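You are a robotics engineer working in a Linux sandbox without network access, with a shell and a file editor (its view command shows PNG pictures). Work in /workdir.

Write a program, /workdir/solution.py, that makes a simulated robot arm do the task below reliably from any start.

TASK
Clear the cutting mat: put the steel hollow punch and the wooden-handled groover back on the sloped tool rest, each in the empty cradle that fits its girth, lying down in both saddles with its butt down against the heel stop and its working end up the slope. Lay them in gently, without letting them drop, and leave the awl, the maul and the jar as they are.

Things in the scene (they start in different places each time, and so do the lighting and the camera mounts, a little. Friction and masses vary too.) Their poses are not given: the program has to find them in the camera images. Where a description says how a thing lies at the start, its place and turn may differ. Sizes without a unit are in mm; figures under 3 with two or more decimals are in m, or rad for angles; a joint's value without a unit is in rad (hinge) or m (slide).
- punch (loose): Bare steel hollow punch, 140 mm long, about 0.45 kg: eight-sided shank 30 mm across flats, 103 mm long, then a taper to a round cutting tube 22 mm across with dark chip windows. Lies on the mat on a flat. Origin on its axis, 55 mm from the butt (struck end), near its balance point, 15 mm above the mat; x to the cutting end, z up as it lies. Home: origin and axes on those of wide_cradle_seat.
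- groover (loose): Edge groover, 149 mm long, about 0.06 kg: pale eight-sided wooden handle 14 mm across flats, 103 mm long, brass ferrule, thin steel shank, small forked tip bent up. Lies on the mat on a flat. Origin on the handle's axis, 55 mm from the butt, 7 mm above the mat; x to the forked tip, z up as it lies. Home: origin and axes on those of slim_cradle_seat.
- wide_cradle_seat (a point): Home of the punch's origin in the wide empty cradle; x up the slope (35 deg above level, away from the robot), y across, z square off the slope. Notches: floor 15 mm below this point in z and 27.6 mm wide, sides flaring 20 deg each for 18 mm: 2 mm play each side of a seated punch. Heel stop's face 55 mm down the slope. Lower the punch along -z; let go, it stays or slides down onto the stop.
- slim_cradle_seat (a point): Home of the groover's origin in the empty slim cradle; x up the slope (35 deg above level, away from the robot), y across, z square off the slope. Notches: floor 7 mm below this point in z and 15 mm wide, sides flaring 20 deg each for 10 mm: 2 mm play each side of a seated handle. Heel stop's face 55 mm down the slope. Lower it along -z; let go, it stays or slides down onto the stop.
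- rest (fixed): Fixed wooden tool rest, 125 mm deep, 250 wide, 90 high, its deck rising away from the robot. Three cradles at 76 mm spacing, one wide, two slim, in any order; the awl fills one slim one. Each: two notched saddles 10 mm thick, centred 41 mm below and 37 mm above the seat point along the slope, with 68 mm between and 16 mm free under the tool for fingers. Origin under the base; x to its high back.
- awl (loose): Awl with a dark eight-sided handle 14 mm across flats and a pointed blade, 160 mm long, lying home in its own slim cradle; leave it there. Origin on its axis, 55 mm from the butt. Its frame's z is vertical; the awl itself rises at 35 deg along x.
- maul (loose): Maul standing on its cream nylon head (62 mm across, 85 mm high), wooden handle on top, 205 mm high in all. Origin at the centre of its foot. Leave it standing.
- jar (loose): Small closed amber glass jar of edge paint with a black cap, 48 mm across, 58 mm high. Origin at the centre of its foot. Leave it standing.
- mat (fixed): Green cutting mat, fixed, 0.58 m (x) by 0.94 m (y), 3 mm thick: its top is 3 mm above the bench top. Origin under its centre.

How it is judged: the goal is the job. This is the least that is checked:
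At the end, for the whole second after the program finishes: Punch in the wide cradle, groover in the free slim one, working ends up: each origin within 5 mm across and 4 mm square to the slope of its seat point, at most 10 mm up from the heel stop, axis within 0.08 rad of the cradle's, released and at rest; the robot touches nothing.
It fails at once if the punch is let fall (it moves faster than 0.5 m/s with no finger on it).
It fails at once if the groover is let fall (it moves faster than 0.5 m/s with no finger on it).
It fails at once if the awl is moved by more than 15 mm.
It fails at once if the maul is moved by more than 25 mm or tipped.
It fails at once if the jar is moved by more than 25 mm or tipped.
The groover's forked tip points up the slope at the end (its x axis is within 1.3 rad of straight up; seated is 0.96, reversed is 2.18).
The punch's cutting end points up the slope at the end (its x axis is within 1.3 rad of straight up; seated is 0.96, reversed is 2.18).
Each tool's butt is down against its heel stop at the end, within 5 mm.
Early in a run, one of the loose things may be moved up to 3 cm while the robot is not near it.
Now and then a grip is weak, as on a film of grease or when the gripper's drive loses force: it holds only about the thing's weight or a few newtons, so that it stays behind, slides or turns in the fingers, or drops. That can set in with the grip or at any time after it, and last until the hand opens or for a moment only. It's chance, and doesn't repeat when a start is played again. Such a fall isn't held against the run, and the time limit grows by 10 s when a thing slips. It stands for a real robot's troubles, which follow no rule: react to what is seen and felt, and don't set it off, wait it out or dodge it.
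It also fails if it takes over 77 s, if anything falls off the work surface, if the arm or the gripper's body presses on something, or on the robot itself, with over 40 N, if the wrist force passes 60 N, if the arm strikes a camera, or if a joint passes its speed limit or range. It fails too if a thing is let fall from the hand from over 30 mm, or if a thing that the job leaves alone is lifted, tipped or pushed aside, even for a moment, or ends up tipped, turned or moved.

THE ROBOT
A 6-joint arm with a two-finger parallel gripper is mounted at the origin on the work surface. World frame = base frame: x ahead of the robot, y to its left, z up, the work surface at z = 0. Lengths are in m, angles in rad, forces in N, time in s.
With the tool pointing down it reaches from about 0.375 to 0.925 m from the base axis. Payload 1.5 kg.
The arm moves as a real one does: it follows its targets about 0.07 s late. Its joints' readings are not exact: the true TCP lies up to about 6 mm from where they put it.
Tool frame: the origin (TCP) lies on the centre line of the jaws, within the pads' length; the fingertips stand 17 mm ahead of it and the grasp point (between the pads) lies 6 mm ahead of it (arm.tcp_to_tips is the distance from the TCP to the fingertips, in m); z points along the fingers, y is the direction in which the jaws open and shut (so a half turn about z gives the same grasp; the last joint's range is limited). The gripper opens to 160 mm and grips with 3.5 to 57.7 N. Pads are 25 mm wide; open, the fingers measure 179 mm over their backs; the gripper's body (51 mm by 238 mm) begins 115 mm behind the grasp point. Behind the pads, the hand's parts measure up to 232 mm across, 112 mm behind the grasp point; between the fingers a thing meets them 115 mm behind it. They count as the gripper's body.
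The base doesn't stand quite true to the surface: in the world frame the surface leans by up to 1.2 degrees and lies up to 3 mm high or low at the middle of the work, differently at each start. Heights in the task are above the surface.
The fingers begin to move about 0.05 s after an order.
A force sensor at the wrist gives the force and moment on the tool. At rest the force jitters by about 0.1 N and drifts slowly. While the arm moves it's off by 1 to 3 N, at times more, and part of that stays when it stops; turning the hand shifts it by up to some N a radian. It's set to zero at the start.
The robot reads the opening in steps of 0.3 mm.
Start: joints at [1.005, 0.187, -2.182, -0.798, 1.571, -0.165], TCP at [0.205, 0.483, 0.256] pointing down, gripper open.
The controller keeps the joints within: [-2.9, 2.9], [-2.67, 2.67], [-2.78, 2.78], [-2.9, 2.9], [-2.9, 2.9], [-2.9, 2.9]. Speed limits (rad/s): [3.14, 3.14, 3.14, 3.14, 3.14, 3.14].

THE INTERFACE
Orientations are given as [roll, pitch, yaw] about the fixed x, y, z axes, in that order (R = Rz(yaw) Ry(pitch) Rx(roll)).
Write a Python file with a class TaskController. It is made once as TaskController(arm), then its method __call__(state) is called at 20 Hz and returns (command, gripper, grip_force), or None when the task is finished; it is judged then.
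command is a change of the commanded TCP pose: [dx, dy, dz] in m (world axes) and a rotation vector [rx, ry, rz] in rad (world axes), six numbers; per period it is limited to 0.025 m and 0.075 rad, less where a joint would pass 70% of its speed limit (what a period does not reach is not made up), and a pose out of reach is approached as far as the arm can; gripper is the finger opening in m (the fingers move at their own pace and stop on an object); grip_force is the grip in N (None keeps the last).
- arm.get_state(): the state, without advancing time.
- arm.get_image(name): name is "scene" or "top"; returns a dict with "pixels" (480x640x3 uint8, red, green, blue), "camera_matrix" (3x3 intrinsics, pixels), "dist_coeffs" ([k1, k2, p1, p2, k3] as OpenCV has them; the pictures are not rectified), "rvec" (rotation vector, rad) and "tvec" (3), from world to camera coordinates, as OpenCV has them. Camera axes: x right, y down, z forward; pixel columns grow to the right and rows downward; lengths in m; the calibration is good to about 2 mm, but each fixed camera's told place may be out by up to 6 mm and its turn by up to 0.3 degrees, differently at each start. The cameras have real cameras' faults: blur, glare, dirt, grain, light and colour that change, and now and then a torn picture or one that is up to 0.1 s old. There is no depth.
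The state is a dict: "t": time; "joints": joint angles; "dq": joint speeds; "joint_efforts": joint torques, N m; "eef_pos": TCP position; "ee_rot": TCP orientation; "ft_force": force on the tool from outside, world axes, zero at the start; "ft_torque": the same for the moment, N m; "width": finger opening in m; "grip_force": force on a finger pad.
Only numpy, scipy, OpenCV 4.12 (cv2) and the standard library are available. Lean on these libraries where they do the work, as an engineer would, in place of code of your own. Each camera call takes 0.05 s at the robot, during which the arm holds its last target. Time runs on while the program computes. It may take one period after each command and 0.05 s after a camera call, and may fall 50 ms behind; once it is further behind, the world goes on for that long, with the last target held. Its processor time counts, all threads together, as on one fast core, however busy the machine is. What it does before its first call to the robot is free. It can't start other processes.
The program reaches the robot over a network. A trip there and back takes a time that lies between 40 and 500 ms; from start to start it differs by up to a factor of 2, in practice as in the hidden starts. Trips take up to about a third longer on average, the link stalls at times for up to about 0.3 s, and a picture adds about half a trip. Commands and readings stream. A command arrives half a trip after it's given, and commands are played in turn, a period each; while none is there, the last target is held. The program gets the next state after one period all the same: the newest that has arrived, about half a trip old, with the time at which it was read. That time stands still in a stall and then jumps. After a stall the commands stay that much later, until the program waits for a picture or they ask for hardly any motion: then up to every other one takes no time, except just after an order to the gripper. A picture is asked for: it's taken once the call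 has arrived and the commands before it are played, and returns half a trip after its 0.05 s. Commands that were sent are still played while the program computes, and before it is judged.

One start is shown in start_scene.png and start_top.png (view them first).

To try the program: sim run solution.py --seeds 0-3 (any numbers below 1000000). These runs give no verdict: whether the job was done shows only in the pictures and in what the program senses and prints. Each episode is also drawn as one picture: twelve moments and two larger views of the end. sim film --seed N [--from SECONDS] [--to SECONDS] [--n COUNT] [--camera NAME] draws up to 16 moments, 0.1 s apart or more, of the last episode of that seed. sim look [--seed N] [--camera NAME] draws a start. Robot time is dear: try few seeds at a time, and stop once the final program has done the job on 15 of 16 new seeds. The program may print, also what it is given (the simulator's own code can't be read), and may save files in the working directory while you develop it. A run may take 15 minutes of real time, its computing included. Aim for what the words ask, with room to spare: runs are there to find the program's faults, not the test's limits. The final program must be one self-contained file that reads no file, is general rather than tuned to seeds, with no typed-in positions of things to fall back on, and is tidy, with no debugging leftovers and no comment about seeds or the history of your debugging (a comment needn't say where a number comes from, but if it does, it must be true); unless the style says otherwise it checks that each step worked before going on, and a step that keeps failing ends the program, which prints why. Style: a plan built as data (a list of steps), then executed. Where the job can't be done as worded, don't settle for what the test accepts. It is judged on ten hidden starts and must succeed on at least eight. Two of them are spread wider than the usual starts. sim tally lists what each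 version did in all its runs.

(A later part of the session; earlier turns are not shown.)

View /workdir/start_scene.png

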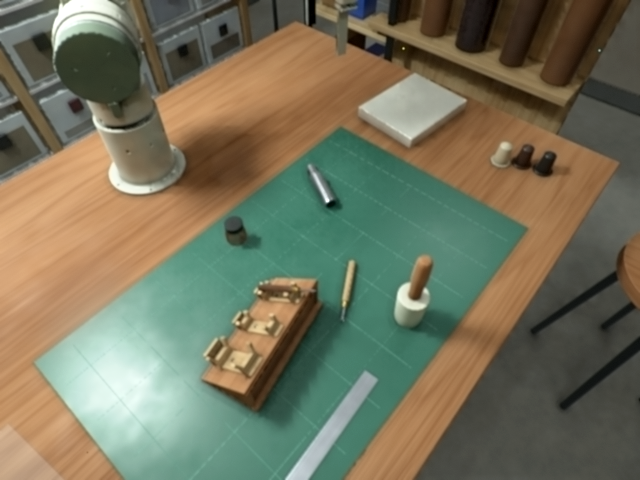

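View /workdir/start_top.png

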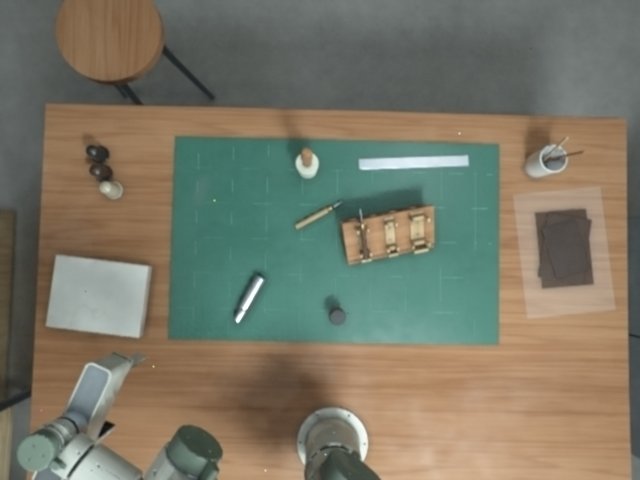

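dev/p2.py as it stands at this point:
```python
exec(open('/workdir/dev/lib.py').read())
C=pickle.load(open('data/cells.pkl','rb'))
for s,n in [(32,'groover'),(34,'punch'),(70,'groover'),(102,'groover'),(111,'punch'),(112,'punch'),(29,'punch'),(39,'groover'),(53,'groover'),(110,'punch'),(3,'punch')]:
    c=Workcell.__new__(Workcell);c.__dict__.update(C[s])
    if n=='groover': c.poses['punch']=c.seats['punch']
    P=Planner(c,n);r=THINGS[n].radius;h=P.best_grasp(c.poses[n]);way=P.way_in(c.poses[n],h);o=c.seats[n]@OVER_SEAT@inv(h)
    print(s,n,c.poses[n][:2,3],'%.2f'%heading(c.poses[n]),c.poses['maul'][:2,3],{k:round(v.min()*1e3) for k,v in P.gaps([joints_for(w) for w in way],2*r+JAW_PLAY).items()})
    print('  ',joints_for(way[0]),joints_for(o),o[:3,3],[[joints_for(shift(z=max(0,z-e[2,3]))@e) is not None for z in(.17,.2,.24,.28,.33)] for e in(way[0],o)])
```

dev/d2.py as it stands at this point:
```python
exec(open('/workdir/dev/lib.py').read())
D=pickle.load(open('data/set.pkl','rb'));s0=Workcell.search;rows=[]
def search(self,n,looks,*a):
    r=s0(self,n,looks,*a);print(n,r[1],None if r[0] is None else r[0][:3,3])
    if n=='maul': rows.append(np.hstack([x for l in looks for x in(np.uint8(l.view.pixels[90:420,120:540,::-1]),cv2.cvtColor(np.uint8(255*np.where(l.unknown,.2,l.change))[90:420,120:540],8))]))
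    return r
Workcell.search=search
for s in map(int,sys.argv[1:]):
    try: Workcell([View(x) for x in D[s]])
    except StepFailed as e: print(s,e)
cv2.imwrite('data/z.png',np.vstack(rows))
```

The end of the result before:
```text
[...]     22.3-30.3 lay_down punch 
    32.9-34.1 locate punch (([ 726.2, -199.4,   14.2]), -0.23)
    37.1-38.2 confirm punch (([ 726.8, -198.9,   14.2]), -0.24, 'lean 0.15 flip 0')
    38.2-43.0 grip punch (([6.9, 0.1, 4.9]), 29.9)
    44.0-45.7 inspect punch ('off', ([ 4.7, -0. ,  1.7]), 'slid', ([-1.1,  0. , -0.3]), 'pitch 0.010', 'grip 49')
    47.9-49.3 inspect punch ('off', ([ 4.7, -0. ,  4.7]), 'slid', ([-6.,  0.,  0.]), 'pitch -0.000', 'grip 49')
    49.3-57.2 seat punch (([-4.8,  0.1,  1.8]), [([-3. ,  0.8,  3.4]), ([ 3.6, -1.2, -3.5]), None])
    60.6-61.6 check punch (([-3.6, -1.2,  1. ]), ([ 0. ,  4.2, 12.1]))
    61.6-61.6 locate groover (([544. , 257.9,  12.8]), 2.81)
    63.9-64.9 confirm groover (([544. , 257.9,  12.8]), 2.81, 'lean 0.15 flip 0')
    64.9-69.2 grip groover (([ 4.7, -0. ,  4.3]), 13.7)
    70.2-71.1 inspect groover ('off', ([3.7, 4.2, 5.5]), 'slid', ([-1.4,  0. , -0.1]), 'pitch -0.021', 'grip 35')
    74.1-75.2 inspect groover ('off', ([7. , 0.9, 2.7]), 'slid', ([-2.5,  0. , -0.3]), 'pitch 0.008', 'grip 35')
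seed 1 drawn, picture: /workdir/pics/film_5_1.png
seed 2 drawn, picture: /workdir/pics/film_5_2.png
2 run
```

```bash
cd /workdir; export OPENBLAS_NUM_THREADS=1; cat >> dev/lib.py <<'E'
def load(fn):
    L=pickle.load(open(fn,'rb'));shots=[[L['shots'][2*i+j][1] for j in(0,1)] for i in range(3)]
    L['views']=[View(dict(a,pixels=np.uint8(np.median([a['pixels'],b['pixels'],c['pixels']],0)))) for a,b,c in zip(*shots)]
    L['cell']=Workcell(L['views']);return L
def looks_at(L,call,fingers=False):
    n,t,i,d,held,off=call;c=L['cell']
    for k in('poses','sureness'): setattr(c,k,copy.deepcopy(d[k]))
    vs=[View(L['shots'][i+j][1],c.cameras[j]) for j in(0,1)];st=L['shots'][i+1][2];hand=arm_frames(st['joints'])[4]
    hid=[x+off for x in arm_clouds(st['joints'])]
    if fingers: hid+=scene_clouds(finger_scene(shift(*off)@hand,st['width']))
    return c.looks(vs,hid),hand,st
E
cat > dev/inhand.py <<'E'
exec(open('/workdir/dev/lib.py').read())
rows=[]
for fn in sys.argv[1:]:
  L=load(fn)
  for call in L['calls']:
    if call[0]!='inspect': continue
    looks,hand,st=looks_at(L,call);n,t,i,d,held,off=call;t0=time.process_time()
    e,h=L['cell'].find_in_hand(t,looks,shift(*off)@hand,st['width'],held);seen=shift(*off+e)@hand
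    print(t,'%.1f'%st['t'],(off+e)*1e3,inv(h)[:3,3]*1e3,'%.3f'%np.arctan2(-h[2,0],-h[2,2]),'%.2f'%(time.process_time()-t0))
    sc=finger_scene(seen,st['width'])+[(THINGS[t].model,seen@h,seen[:3,3])]
    rows.append(np.hstack([show(Patch(l,sc,14),sc,250) for l in looks]))
if len(rows)%2: rows.append(rows[0]*0)
cv2.imwrite('data/z.png',np.vstack([np.hstack(rows[i:i+2]) for i in range(0,len(rows),2)]))
E
python3 dev/inhand.py data/run_219571800.pkl; python3 - <<'E'
import pickle,numpy as np
np.set_printoptions(precision=1,suppress=True,linewidth=200)
L=pickle.load(open('/workdir/data/run_219571800.pkl','rb'))
for s in L['states']:
    if 5<s['t']<11 or 17<s['t']<20.2: print(s['tag'],'%.2f'%s['t'],s['target'][:3,3]*1e3,(s['eef_pos']-s['target'][:3,3])*1e3,s['ft_force'])
E
```

View /workdir/data/z.png

```text
punch 12.9 [-4.76  6.99  5.82] [-0.43  0.    3.09] 0.001 0.23
punch 16.8 [-1.44  0.99  3.01] [2.84 0.   3.04] -0.001 0.31
punch 21.4 [-1.44  0.99  6.01] [5.84 0.   3.04] -0.001 0.30
punch 26.0 [1.66 0.88 6.27] [5.43 0.   3.4 ] -0.001 0.36
punch 30.8 [1.51 0.73 8.2 ] [10.17  0.    3.82] -0.013 0.33
grip 5.19 [461.4 258.4 135.8] [0.  0.5 1. ] [-2.9 -0.9  0. ]
grip 5.25 [461.5 258.4 134.1] [0.  0.3 2.7] [-3.  -0.8 -0.3]
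grip 5.29 [461.6 258.5 131.1] [0.  0.3 5.7] [-3.  -0.8 -0.1]
grip 5.36 [461.7 258.5 126.6] [-0.   0.2 10.2] [-2.9 -0.9 -0.2]
grip 5.40 [461.7 258.5 120.7] [ 0.1  0.2 16.2] [-3.  -1.  -0.1]
grip 5.46 [461.8 258.5 113.9] [ 0.6  0.4 23. ] [-2.9 -0.9  0.8]
grip 5.50 [461.8 258.5 106.6] [ 0.8  0.4 29.3] [-2.9 -1.   0.4]
grip 5.56 [461.8 258.5  99.1] [ 1.2  0.5 34.3] [-2.4 -1.   1.3]
grip 5.61 [461.8 258.5  91.6] [ 1.6  0.7 37.8] [-2.7 -0.3  1.2]
grip 5.65 [461.8 258.5  84.1] [ 1.6  0.6 40.4] [-2.2 -0.8  0.2]
grip 5.71 [461.8 258.5  76.6] [ 1.2  0.5 39.5] [-3.2 -1.  -0.6]
grip 5.76 [461.7 258.5  69.1] [ 0.9  0.4 39.2] [-3.1 -0.5 -0.2]
grip 5.78 [461.7 258.6  61.6] [ 0.8  0.3 42.7] [-2.7 -0.6 -0.5]
grip 5.85 [461.6 258.6  54.3] [ 0.7  0.1 39.4] [-3.  -0.8 -0.3]
grip 5.91 [461.4 258.6  47.4] [ 0.8  0.1 37.3] [-3.3 -0.3 -0.5]
grip 5.96 [461.3 258.6  41.6] [ 1.   0.1 35.6] [-3.4 -0.9 -0.6]
grip 6.00 [461.1 258.5  37.1] [ 1.2  0.1 33.8] [-3.3 -1.4  0.4]
grip 6.06 [461.  258.5  34. ] [ 0.9 -0.  27.9] [-2.4 -1.2  0.7]
grip 6.10 [460.9 258.5  32.4] [ 0.5 -0.2 23.1] [-3.1 -0.6 -0.2]
grip 6.16 [460.9 258.5  31.7] [-0.1 -0.4 15.2] [-2.4 -0.6 -0.9]
grip 6.21 [460.9 258.5  31.6] [-0.4 -0.6  8.9] [-2.9 -0.6 -0.5]
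grip 6.26 [460.9 258.5  31.6] [-0.9 -0.7  3.8] [-2.8 -0.4 -0.6]
grip 6.28 [460.9 258.5  31.6] [-1.1 -0.8  1.8] [-2.9 -0.8 -1.3]
grip 6.36 [460.9 258.5  31.6] [-1.1 -0.8 -1.2] [-3.1 -0.8 -1.1]
grip 6.41 [460.9 258.5  31.6] [-0.5 -0.5 -1.2] [-2.9 -0.7 -0.3]
grip 6.46 [460.9 258.5  31.6] [ 0.3 -0.2 -0.5] [-2.8 -0.8  0.1]
grip 6.50 [460.9 258.5  31.6] [ 0.6 -0.1 -0.1] [-2.4 -0.8 -0.1]
grip 6.56 [460.9 258.5  31.6] [ 0.7 -0.1  0.2] [-2.9 -0.9 -0.1]
grip 6.60 [460.9 258.5  31.6] [0.9 0.  0.5] [-2.6 -0.6 -0.1]
grip 6.66 [460.9 258.5  31.6] [ 0.9 -0.   0.7] [-2.8 -0.9 -0.1]
grip 6.71 [460.9 258.5  31.4] [ 0.9 -0.   0.9] [-2.9 -0.9 -0.1]
grip 6.74 [460.9 258.5  31.1] [1.  0.  1.1] [-2.7 -0.9  0. ]
grip 6.81 [460.9 258.5  30.9] [ 1.  -0.   1.3] [-2.7 -0.7 -0.2]
grip 6.86 [460.9 258.5  30.7] [ 1.  -0.   1.6] [-2.7 -0.7 -0.2]
grip 6.88 [460.9 258.5  30.5] [ 1.  -0.   1.8] [-2.7 -0.7 -0.1]
grip 6.96 [460.9 258.5  30.2] [ 1. -0.  2.] [-2.8 -0.7 -0.1]
grip 7.00 [460.9 258.5  30. ] [1.  0.  2.2] [-2.8 -0.9 -0.1]
grip 7.06 [460.9 258.5  29.8] [1.  0.1 2.3] [-2.6 -0.8 -0. ]
grip 7.11 [460.9 258.5  29.6] [0.8 0.1 2.1] [-2.9 -0.6  0.1]
grip 7.16 [460.8 258.5  29.3] [0.6 0.1 1.9] [-3.  -0.6 -0.3]
grip 7.21 [460.8 258.5  29.1] [0.5 0.1 1.7] [-3.  -1.  -0.2]
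grip 7.26 [460.8 258.5  28.9] [0.3 0.1 1.5] [-2.9 -1.  -0.1]
grip 7.31 [460.8 258.5  28.7] [0.2 0.  1.4] [-3.  -0.9  0.1]
grip 7.35 [460.8 258.5  28.4] [0.2 0.  1.4] [-3.1 -1.  -0. ]
grip 7.41 [460.8 258.5  28.2] [0.1 0.  1.2] [-2.9 -1.1  0.1]
grip 7.46 [460.8 258.5  28. ] [-0.  -0.   1.2] [-2.9 -0.9  0.2]
grip 7.49 [460.8 258.5  27.8] [-0.1 -0.   1.2] [-3.  -0.9  0. ]
grip 7.56 [460.8 258.5  27.5] [-0.  -0.   1.1] [-3.  -0.9 -0.1]
grip 7.60 [460.8 258.5  27.3] [0.  0.  1.2] [-2.9 -0.8  0. ]
grip 7.66 [460.8 258.5  27.1] [0.1 0.  1.2] [-3.1 -1.   0.1]
grip 7.70 [460.8 258.5  26.9] [0.2 0.1 1.3] [-2.8 -1.   0. ]
grip 7.76 [460.8 258.5  26.6] [0.2 0.1 1.2] [-2.8 -1.1  0.2]
grip 7.80 [460.8 258.5  26.4] [0.2 0.1 1.3] [-2.9 -0.9  0.3]
grip 7.86 [460.8 258.5  26.2] [0.2 0.1 1.2] [-2.8 -0.9  0. ]
grip 7.90 [460.8 258.5  26. ] [0.2 0.1 1.3] [-2.8 -0.9  0.1]
grip 7.96 [460.8 258.6  25.7] [0.2 0.1 1.2] [-2.7 -0.9  0. ]
grip 8.01 [460.8 258.6  25.5] [0.2 0.1 1.2] [-2.8 -0.9  0.2]
grip 8.06 [460.8 258.6  25.3] [0.2 0.1 1.2] [-3.  -0.7  0.2]
grip 8.11 [460.8 258.6  25.1] [0.2 0.1 1.2] [-2.8 -0.9  0.1]
grip 8.15 [460.8 258.6  24.8] [0.2 0.1 1.3] [-2.7 -0.9  0.2]
grip 8.21 [460.8 258.6  24.6] [0.2 0.1 1.2] [-2.8 -0.7 -0. ]
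grip 8.26 [460.8 258.6  24.4] [0.2 0.1 1.2] [-2.8 -0.9  0. ]
grip 8.29 [460.8 258.6  24.2] [0.2 0.1 1.3] [-3.  -0.8  0.2]
grip 8.36 [460.8 258.6  23.9] [0.2 0.1 1.2] [-2.8 -1.   0. ]
grip 8.38 [460.7 258.6  23.7] [0.2 0.1 1.3] [-2.9 -0.9  0.2]
grip 8.46 [460.7 258.6  23.5] [0.2 0.1 1.2] [-2.9 -0.8  0. ]
grip 8.51 [460.7 258.6  23.3] [0.2 0.1 1.2] [-2.8 -0.9  0.1]
grip 8.56 [460.7 258.6  23. ] [0.2 0.1 1.2] [-3.  -0.9  0. ]
grip 8.61 [460.7 258.6  22.8] [0.2 0.1 1.2] [-2.9 -0.7  0. ]
grip 8.66 [460.7 258.6  22.6] [0.2 0.1 1.2] [-3.  -0.8 -0. ]
grip 8.70 [460.7 258.6  22.4] [0.2 0.1 1.3] [-3.  -0.8  0. ]
grip 8.76 [460.7 258.6  22.1] [0.2 0.1 1.2] [-2.8 -0.8  0.1]
grip 8.81 [460.7 258.6  21.9] [0.2 0.1 1.2] [-2.8 -0.7  0.1]
grip 8.86 [460.7 258.6  21.7] [0.2 0.1 1.2] [-3.  -0.9  0.1]
grip 8.91 [460.7 258.6  21.5] [0.2 0.1 1.2] [-3.  -0.9 -0.1]
grip 8.96 [460.7 258.6  21.2] [0.2 0.1 1.2] [-3.  -0.8 -0. ]
grip 9.00 [460.7 258.6  21. ] [0.2 0.1 1.3] [-2.9 -0.9  0. ]
grip 9.05 [460.7 258.6  20.8] [0.2 0.1 1.3] [-2.8 -0.8 -0.1]
grip 9.11 [460.7 258.6  20.6] [0.2 0.1 1.2] [-2.8 -1.  -0. ]
grip 9.15 [460.7 258.6  20.3] [0.2 0.1 1.3] [-2.8 -0.9  0.1]
grip 9.19 [460.7 258.6  20.1] [0.2 0.1 1.3] [-2.8 -0.9  0.2]
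grip 9.25 [460.7 258.6  19.9] [0.2 0.1 1.3] [-2.7 -0.8  0.1]
grip 9.30 [460.7 258.6  19.7] [0.2 0.1 1.3] [-2.8 -0.7  0.1]
grip 9.36 [460.7 258.6  19.4] [0.2 0.1 1.2] [-2.9 -0.9  0. ]
grip 9.41 [460.7 258.6  19.2] [0.2 0.1 1.2] [-2.9 -0.7  0. ]
grip 9.45 [460.7 258.6  19. ] [0.2 0.1 1.3] [-2.9 -0.8  0.1]
grip 9.51 [460.7 258.6  18.8] [0.2 0.1 1.2] [-2.9 -0.9 -0. ]
grip 9.56 [460.7 258.6  18.5] [0.2 0.1 1.2] [-2.7 -0.7  0.1]
grip 9.61 [460.7 258.6  18.3] [0.2 0.1 1.2] [-2.9 -0.7  0.1]
grip 9.65 [460.6 258.6  18.1] [0.2 0.1 1.3] [-2.8 -0.9  0.1]
grip 9.71 [460.6 258.6  17.9] [0.2 0.1 1.2] [-2.7 -0.7  0.2]
grip 9.76 [460.6 258.6  17.6] [0.2 0.1 1.2] [-2.9 -0.8  0.2]
grip 9.80 [460.6 258.6  17.4] [0.2 0.1 1.3] [-3.  -0.9  0.3]
grip 9.84 [460.7 258.6  19. ] [ 0.2  0.1 -0.4] [-3.9 -0.9  2.3]
grip 9.88 [460.7 258.6  19. ] [ 0.3  0.1 -0.4] [-5.  -1.2  3.9]
grip 9.96 [460.7 258.6  19. ] [ 0.3  0.1 -0.5] [-7.8 -1.8  8.8]
grip 10.01 [460.7 258.6  19. ] [ 0.3  0.1 -0.5] [-9.5 -2.4 12. ]
grip 10.06 [460.7 258.6  19. ] [ 0.3  0.1 -0.5] [-9.5 -2.5 12.2]
grip 10.11 [460.7 258.6  19. ] [ 0.2  0.1 -0.4] [-5.2 -1.7  2.8]
grip 10.15 [460.7 258.6  19. ] [ 0.5  0.3 -0.2] [-2.7 -0.7  0.4]
grip 10.21 [460.7 258.6  19. ] [ 0.5  0.3 -0. ] [-2.7 -0.7  0.5]
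grip 10.26 [460.7 258.6  19. ] [ 0.2  0.2 -0.3] [-2.8 -0.8 -0.2]
grip 10.30 [460.7 258.6  19. ] [ 0.2  0.2 -0.3] [-2.6 -0.9 -0.1]
grip 10.35 [460.7 258.6  19.9] [ 0.2  0.2 -1.2] [-2.8 -0.8  0. ]
grip 10.40 [460.7 258.6  19.9] [ 0.1  0.2 -1.2] [-2.9 -0.7 -0.2]
grip 10.45 [460.7 258.6  19.9] [ 0.2  0.2 -1.1] [-2.7 -0.8  0.1]
grip 10.50 [460.7 258.6  19.9] [ 0.3  0.2 -1. ] [-2.7 -0.8  0. ]
grip 10.55 [460.7 258.6  19.9] [ 0.2  0.2 -0.9] [-2.6 -0.8 -0.1]
grip 10.61 [460.7 258.6  19.9] [ 0.1  0.1 -0.5] [-2.8 -1.1 -0.6]
grip 10.66 [460.7 258.6  19.9] [0.7 0.4 0.3] [-2.7 -0.7  0.5]
grip 10.71 [460.7 258.6  19.9] [0.8 0.4 0.5] [-2.6 -0.9  0.3]
grip 10.76 [460.7 258.6  19.9] [0.6 0.3 0.4] [-3.  -1.  -0.4]
grip 10.81 [460.7 258.6  19.9] [0.6 0.1 0.4] [-2.5 -1.3 -1. ]
grip 10.86 [460.7 258.6  19.9] [0.6 0.3 0.4] [-2.7 -0.9  0.2]
lift 10.90 [460.7 258.6  20. ] [0.6 0.3 0.2] [-2.1 -0.9 -0.7]
lift 10.96 [460.7 258.6  20.9] [ 0.5  0.2 -0.7] [-2.  -0.6 -0.7]
seat 17.25 [ 558.8 -219.9  127. ] [-0.  -0.2  0.2] [-5.5 -1.  -6.1]
seat 17.31 [ 559.3 -219.3  126.6] [-0.5 -0.8  0.6] [-5.5 -1.  -6.2]
seat 17.36 [ 560.1 -218.2  125.8] [-1.4 -1.9  1.4] [-5.5 -1.  -6. ]
seat 17.40 [ 561.4 -216.8  124.6] [-2.7 -3.3  2.7] [-5.5 -1.  -6. ]
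seat 17.46 [ 563.1 -215.2  122.8] [-4.3 -4.9  4.4] [-5.5 -1.3 -5.9]
seat 17.51 [ 565.  -213.6  120.5] [-6.2 -6.1  6.5] [-5.6 -1.5 -6.2]
seat 17.56 [ 567.  -212.3  117.9] [-7.9 -6.6  8.7] [-5.8 -1.  -5.9]
seat 17.61 [ 568.9 -211.4  115.3] [-8.9 -6.5 10.5] [-6.4 -1.2 -5.8]
seat 17.66 [ 570.4 -210.8  113.1] [-9.2 -5.6 11.6] [-5.9 -0.9 -6.2]
seat 17.71 [ 571.5 -210.5  111.4] [-8.6 -4.6 11.8] [-5.6 -0.6 -6. ]
seat 17.76 [ 572.2 -210.3  110.3] [-7.2 -3.2 10.7] [-5.6 -0.9 -5.5]
seat 17.81 [ 572.6 -210.2  109.8] [-5.5 -1.6  8.5] [-5.3 -0.7 -6. ]
seat 17.86 [ 572.7 -210.2  109.6] [-3.8 -0.5  5.6] [-4.4 -0.5 -6. ]
seat 17.91 [ 572.7 -210.2  109.5] [-2.3  0.2  2.9] [-5.  -0.6 -6.8]
seat 17.95 [ 572.7 -210.2  109.5] [-1.4  0.5  1.2] [-5.2 -0.7 -7. ]
seat 18.01 [ 572.7 -210.2  109.5] [-0.5  0.6 -0.3] [-5.3 -0.8 -6.9]
seat 18.06 [ 572.7 -210.2  109.5] [-0.1  0.5 -0.7] [-5.1 -0.8 -6.6]
seat 18.11 [ 572.7 -210.2  109.5] [ 0.1  0.4 -0.5] [-5.3 -0.9 -6.3]
seat 18.16 [ 572.7 -210.2  109.5] [ 0.2  0.2 -0.2] [-5.4 -1.2 -5.7]
seat 18.21 [ 573.2 -210.1  108.8] [-0.4  0.2  0.4] [-5.4 -1.  -6.2]
seat 18.26 [ 573.7 -210.   108. ] [-0.9  0.1  1.1] [-5.4 -1.  -6.3]
seat 18.30 [ 574.2 -209.8  107.3] [-1.3 -0.1  2. ] [-5.3 -1.1 -6.1]
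seat 18.35 [ 574.7 -209.7  106.5] [-1.8 -0.3  2.9] [-5.4 -1.1 -6. ]
seat 18.41 [ 575.2 -209.6  105.8] [-2.2 -0.4  3.7] [-5.5 -1.  -6. ]
seat 18.46 [ 575.6 -209.5  105. ] [-2.4 -0.8  4.4] [-6.  -1.3 -5.8]
seat 18.50 [ 576.1 -209.4  104.3] [-2.3 -1.   5. ] [-5.6 -1.2 -5.4]
seat 18.53 [ 576.6 -209.3  103.6] [-2.4 -1.1  5.3] [-5.6 -1.1 -5.4]
seat 18.61 [ 577.1 -209.1  102.8] [-2.2 -0.9  4.4] [-5.3 -0.8 -6.2]
seat 18.66 [ 577.6 -209.   102.1] [-2.3 -0.8  4.2] [-5.4 -1.1 -6.2]
seat 18.71 [ 578.1 -208.9  101.3] [-2.3 -0.7  4. ] [-5.4 -1.3 -6.2]
seat 18.76 [ 578.6 -208.8  100.6] [-2.3 -0.6  4. ] [-5.4 -1.  -6.1]
seat 18.81 [ 579.1 -208.7   99.8] [-2.3 -0.6  3.9] [-5.4 -1.  -6.2]
seat 18.86 [ 579.6 -208.6   99.1] [-2.3 -0.5  3.9] [-5.5 -1.  -5.9]
seat 18.91 [ 580.1 -208.4   98.3] [-2.3 -0.5  3.9] [-5.4 -1.3 -6.2]
seat 18.95 [ 580.5 -208.3   97.6] [-2.4 -0.5  4. ] [-5.3 -1.1 -6.2]
seat 19.00 [ 581.  -208.2   96.8] [-2.4 -0.5  4. ] [-5.5 -1.  -6.2]
seat 19.06 [ 581.5 -208.1   96.1] [-2.3 -0.5  3.9] [-5.6 -1.1 -6.3]
seat 19.11 [ 582.  -208.    95.4] [-2.3 -0.5  3.9] [-5.6 -1.1 -6.3]
seat 19.16 [ 582.  -208.    95.4] [-1.8 -0.4  3.1] [-5.8 -1.3 -6.2]
seat 19.20 [ 582.  -208.    95.4] [-1.4 -0.3  2.5] [-5.6 -1.1 -6. ]
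seat 19.26 [ 582.1 -208.    95.2] [-0.9 -0.2  1.8] [-5.3 -1.3 -6.2]
seat 19.30 [ 582.2 -207.9   95. ] [-0.6 -0.1  1.3] [-5.4 -1.1 -6.4]
seat 19.36 [ 581.7 -208.1   95.9] [ 0.4  0.1 -0.2] [-10.4  -1.   -1.9]
seat 19.40 [ 581.7 -208.1   95.9] [ 0.6 -0.  -0.1] [-7.9 -1.2 -3.4]
seat 19.46 [ 581.7 -208.1   95.9] [ 0.7 -0.1 -0. ] [-7.5 -1.4 -3.4]
seat 19.49 [ 581.7 -208.1   95.9] [ 0.7 -0.1 -0. ] [-8.2 -1.2 -3.1]
seat 19.54 [ 581.7 -208.1   95.9] [ 0.7 -0.1 -0. ] [-9.4 -1.3 -2.2]
seat 19.61 [ 581.7 -208.1   95.9] [ 0.7 -0.1  0. ] [-7.6 -1.3 -4.2]
seat 19.65 [ 581.7 -208.1   95.9] [ 0.7 -0.1  0.1] [-6.3 -1.5 -5.1]
seat 19.70 [ 581.7 -208.1   95.9] [ 0.7 -0.   0.1] [-6.  -1.5 -5. ]
seat 19.76 [ 581.7 -208.1   95.9] [0.7 0.1 0. ] [-5.9 -1.4 -5. ]
seat 19.81 [ 581.7 -208.1   95.9] [0.6 0.2 0. ] [-5.9 -1.6 -5. ]
align 19.86 [ 581.6 -208.1   95.9] [ 0.5  0.2 -0.1] [-5.9 -1.4 -5.2]
align 19.91 [ 581.4 -208.1   96.3] [ 0.7  0.3 -0.5] [-5.9 -1.4 -5.3]
align 19.95 [ 580.8 -208.3   97.2] [ 1.3  0.5 -1.4] [-5.9 -1.3 -5.3]
align 20.01 [ 579.7 -208.6   98.9] [ 2.3  0.9 -3.1] [-5.8 -1.3 -5.5]
align 20.06 [ 578.1 -209.   101.4] [ 3.9  1.3 -5.6] [-5.9 -1.2 -5.5]
align 20.10 [ 576.  -209.5  104.7] [ 5.9  1.9 -8.9] [-5.6 -1.2 -6. ]
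align 20.15 [ 573.6 -210.1  108.5] [  8.1   2.6 -12.6] [-5.4 -1.1 -6.5]
```

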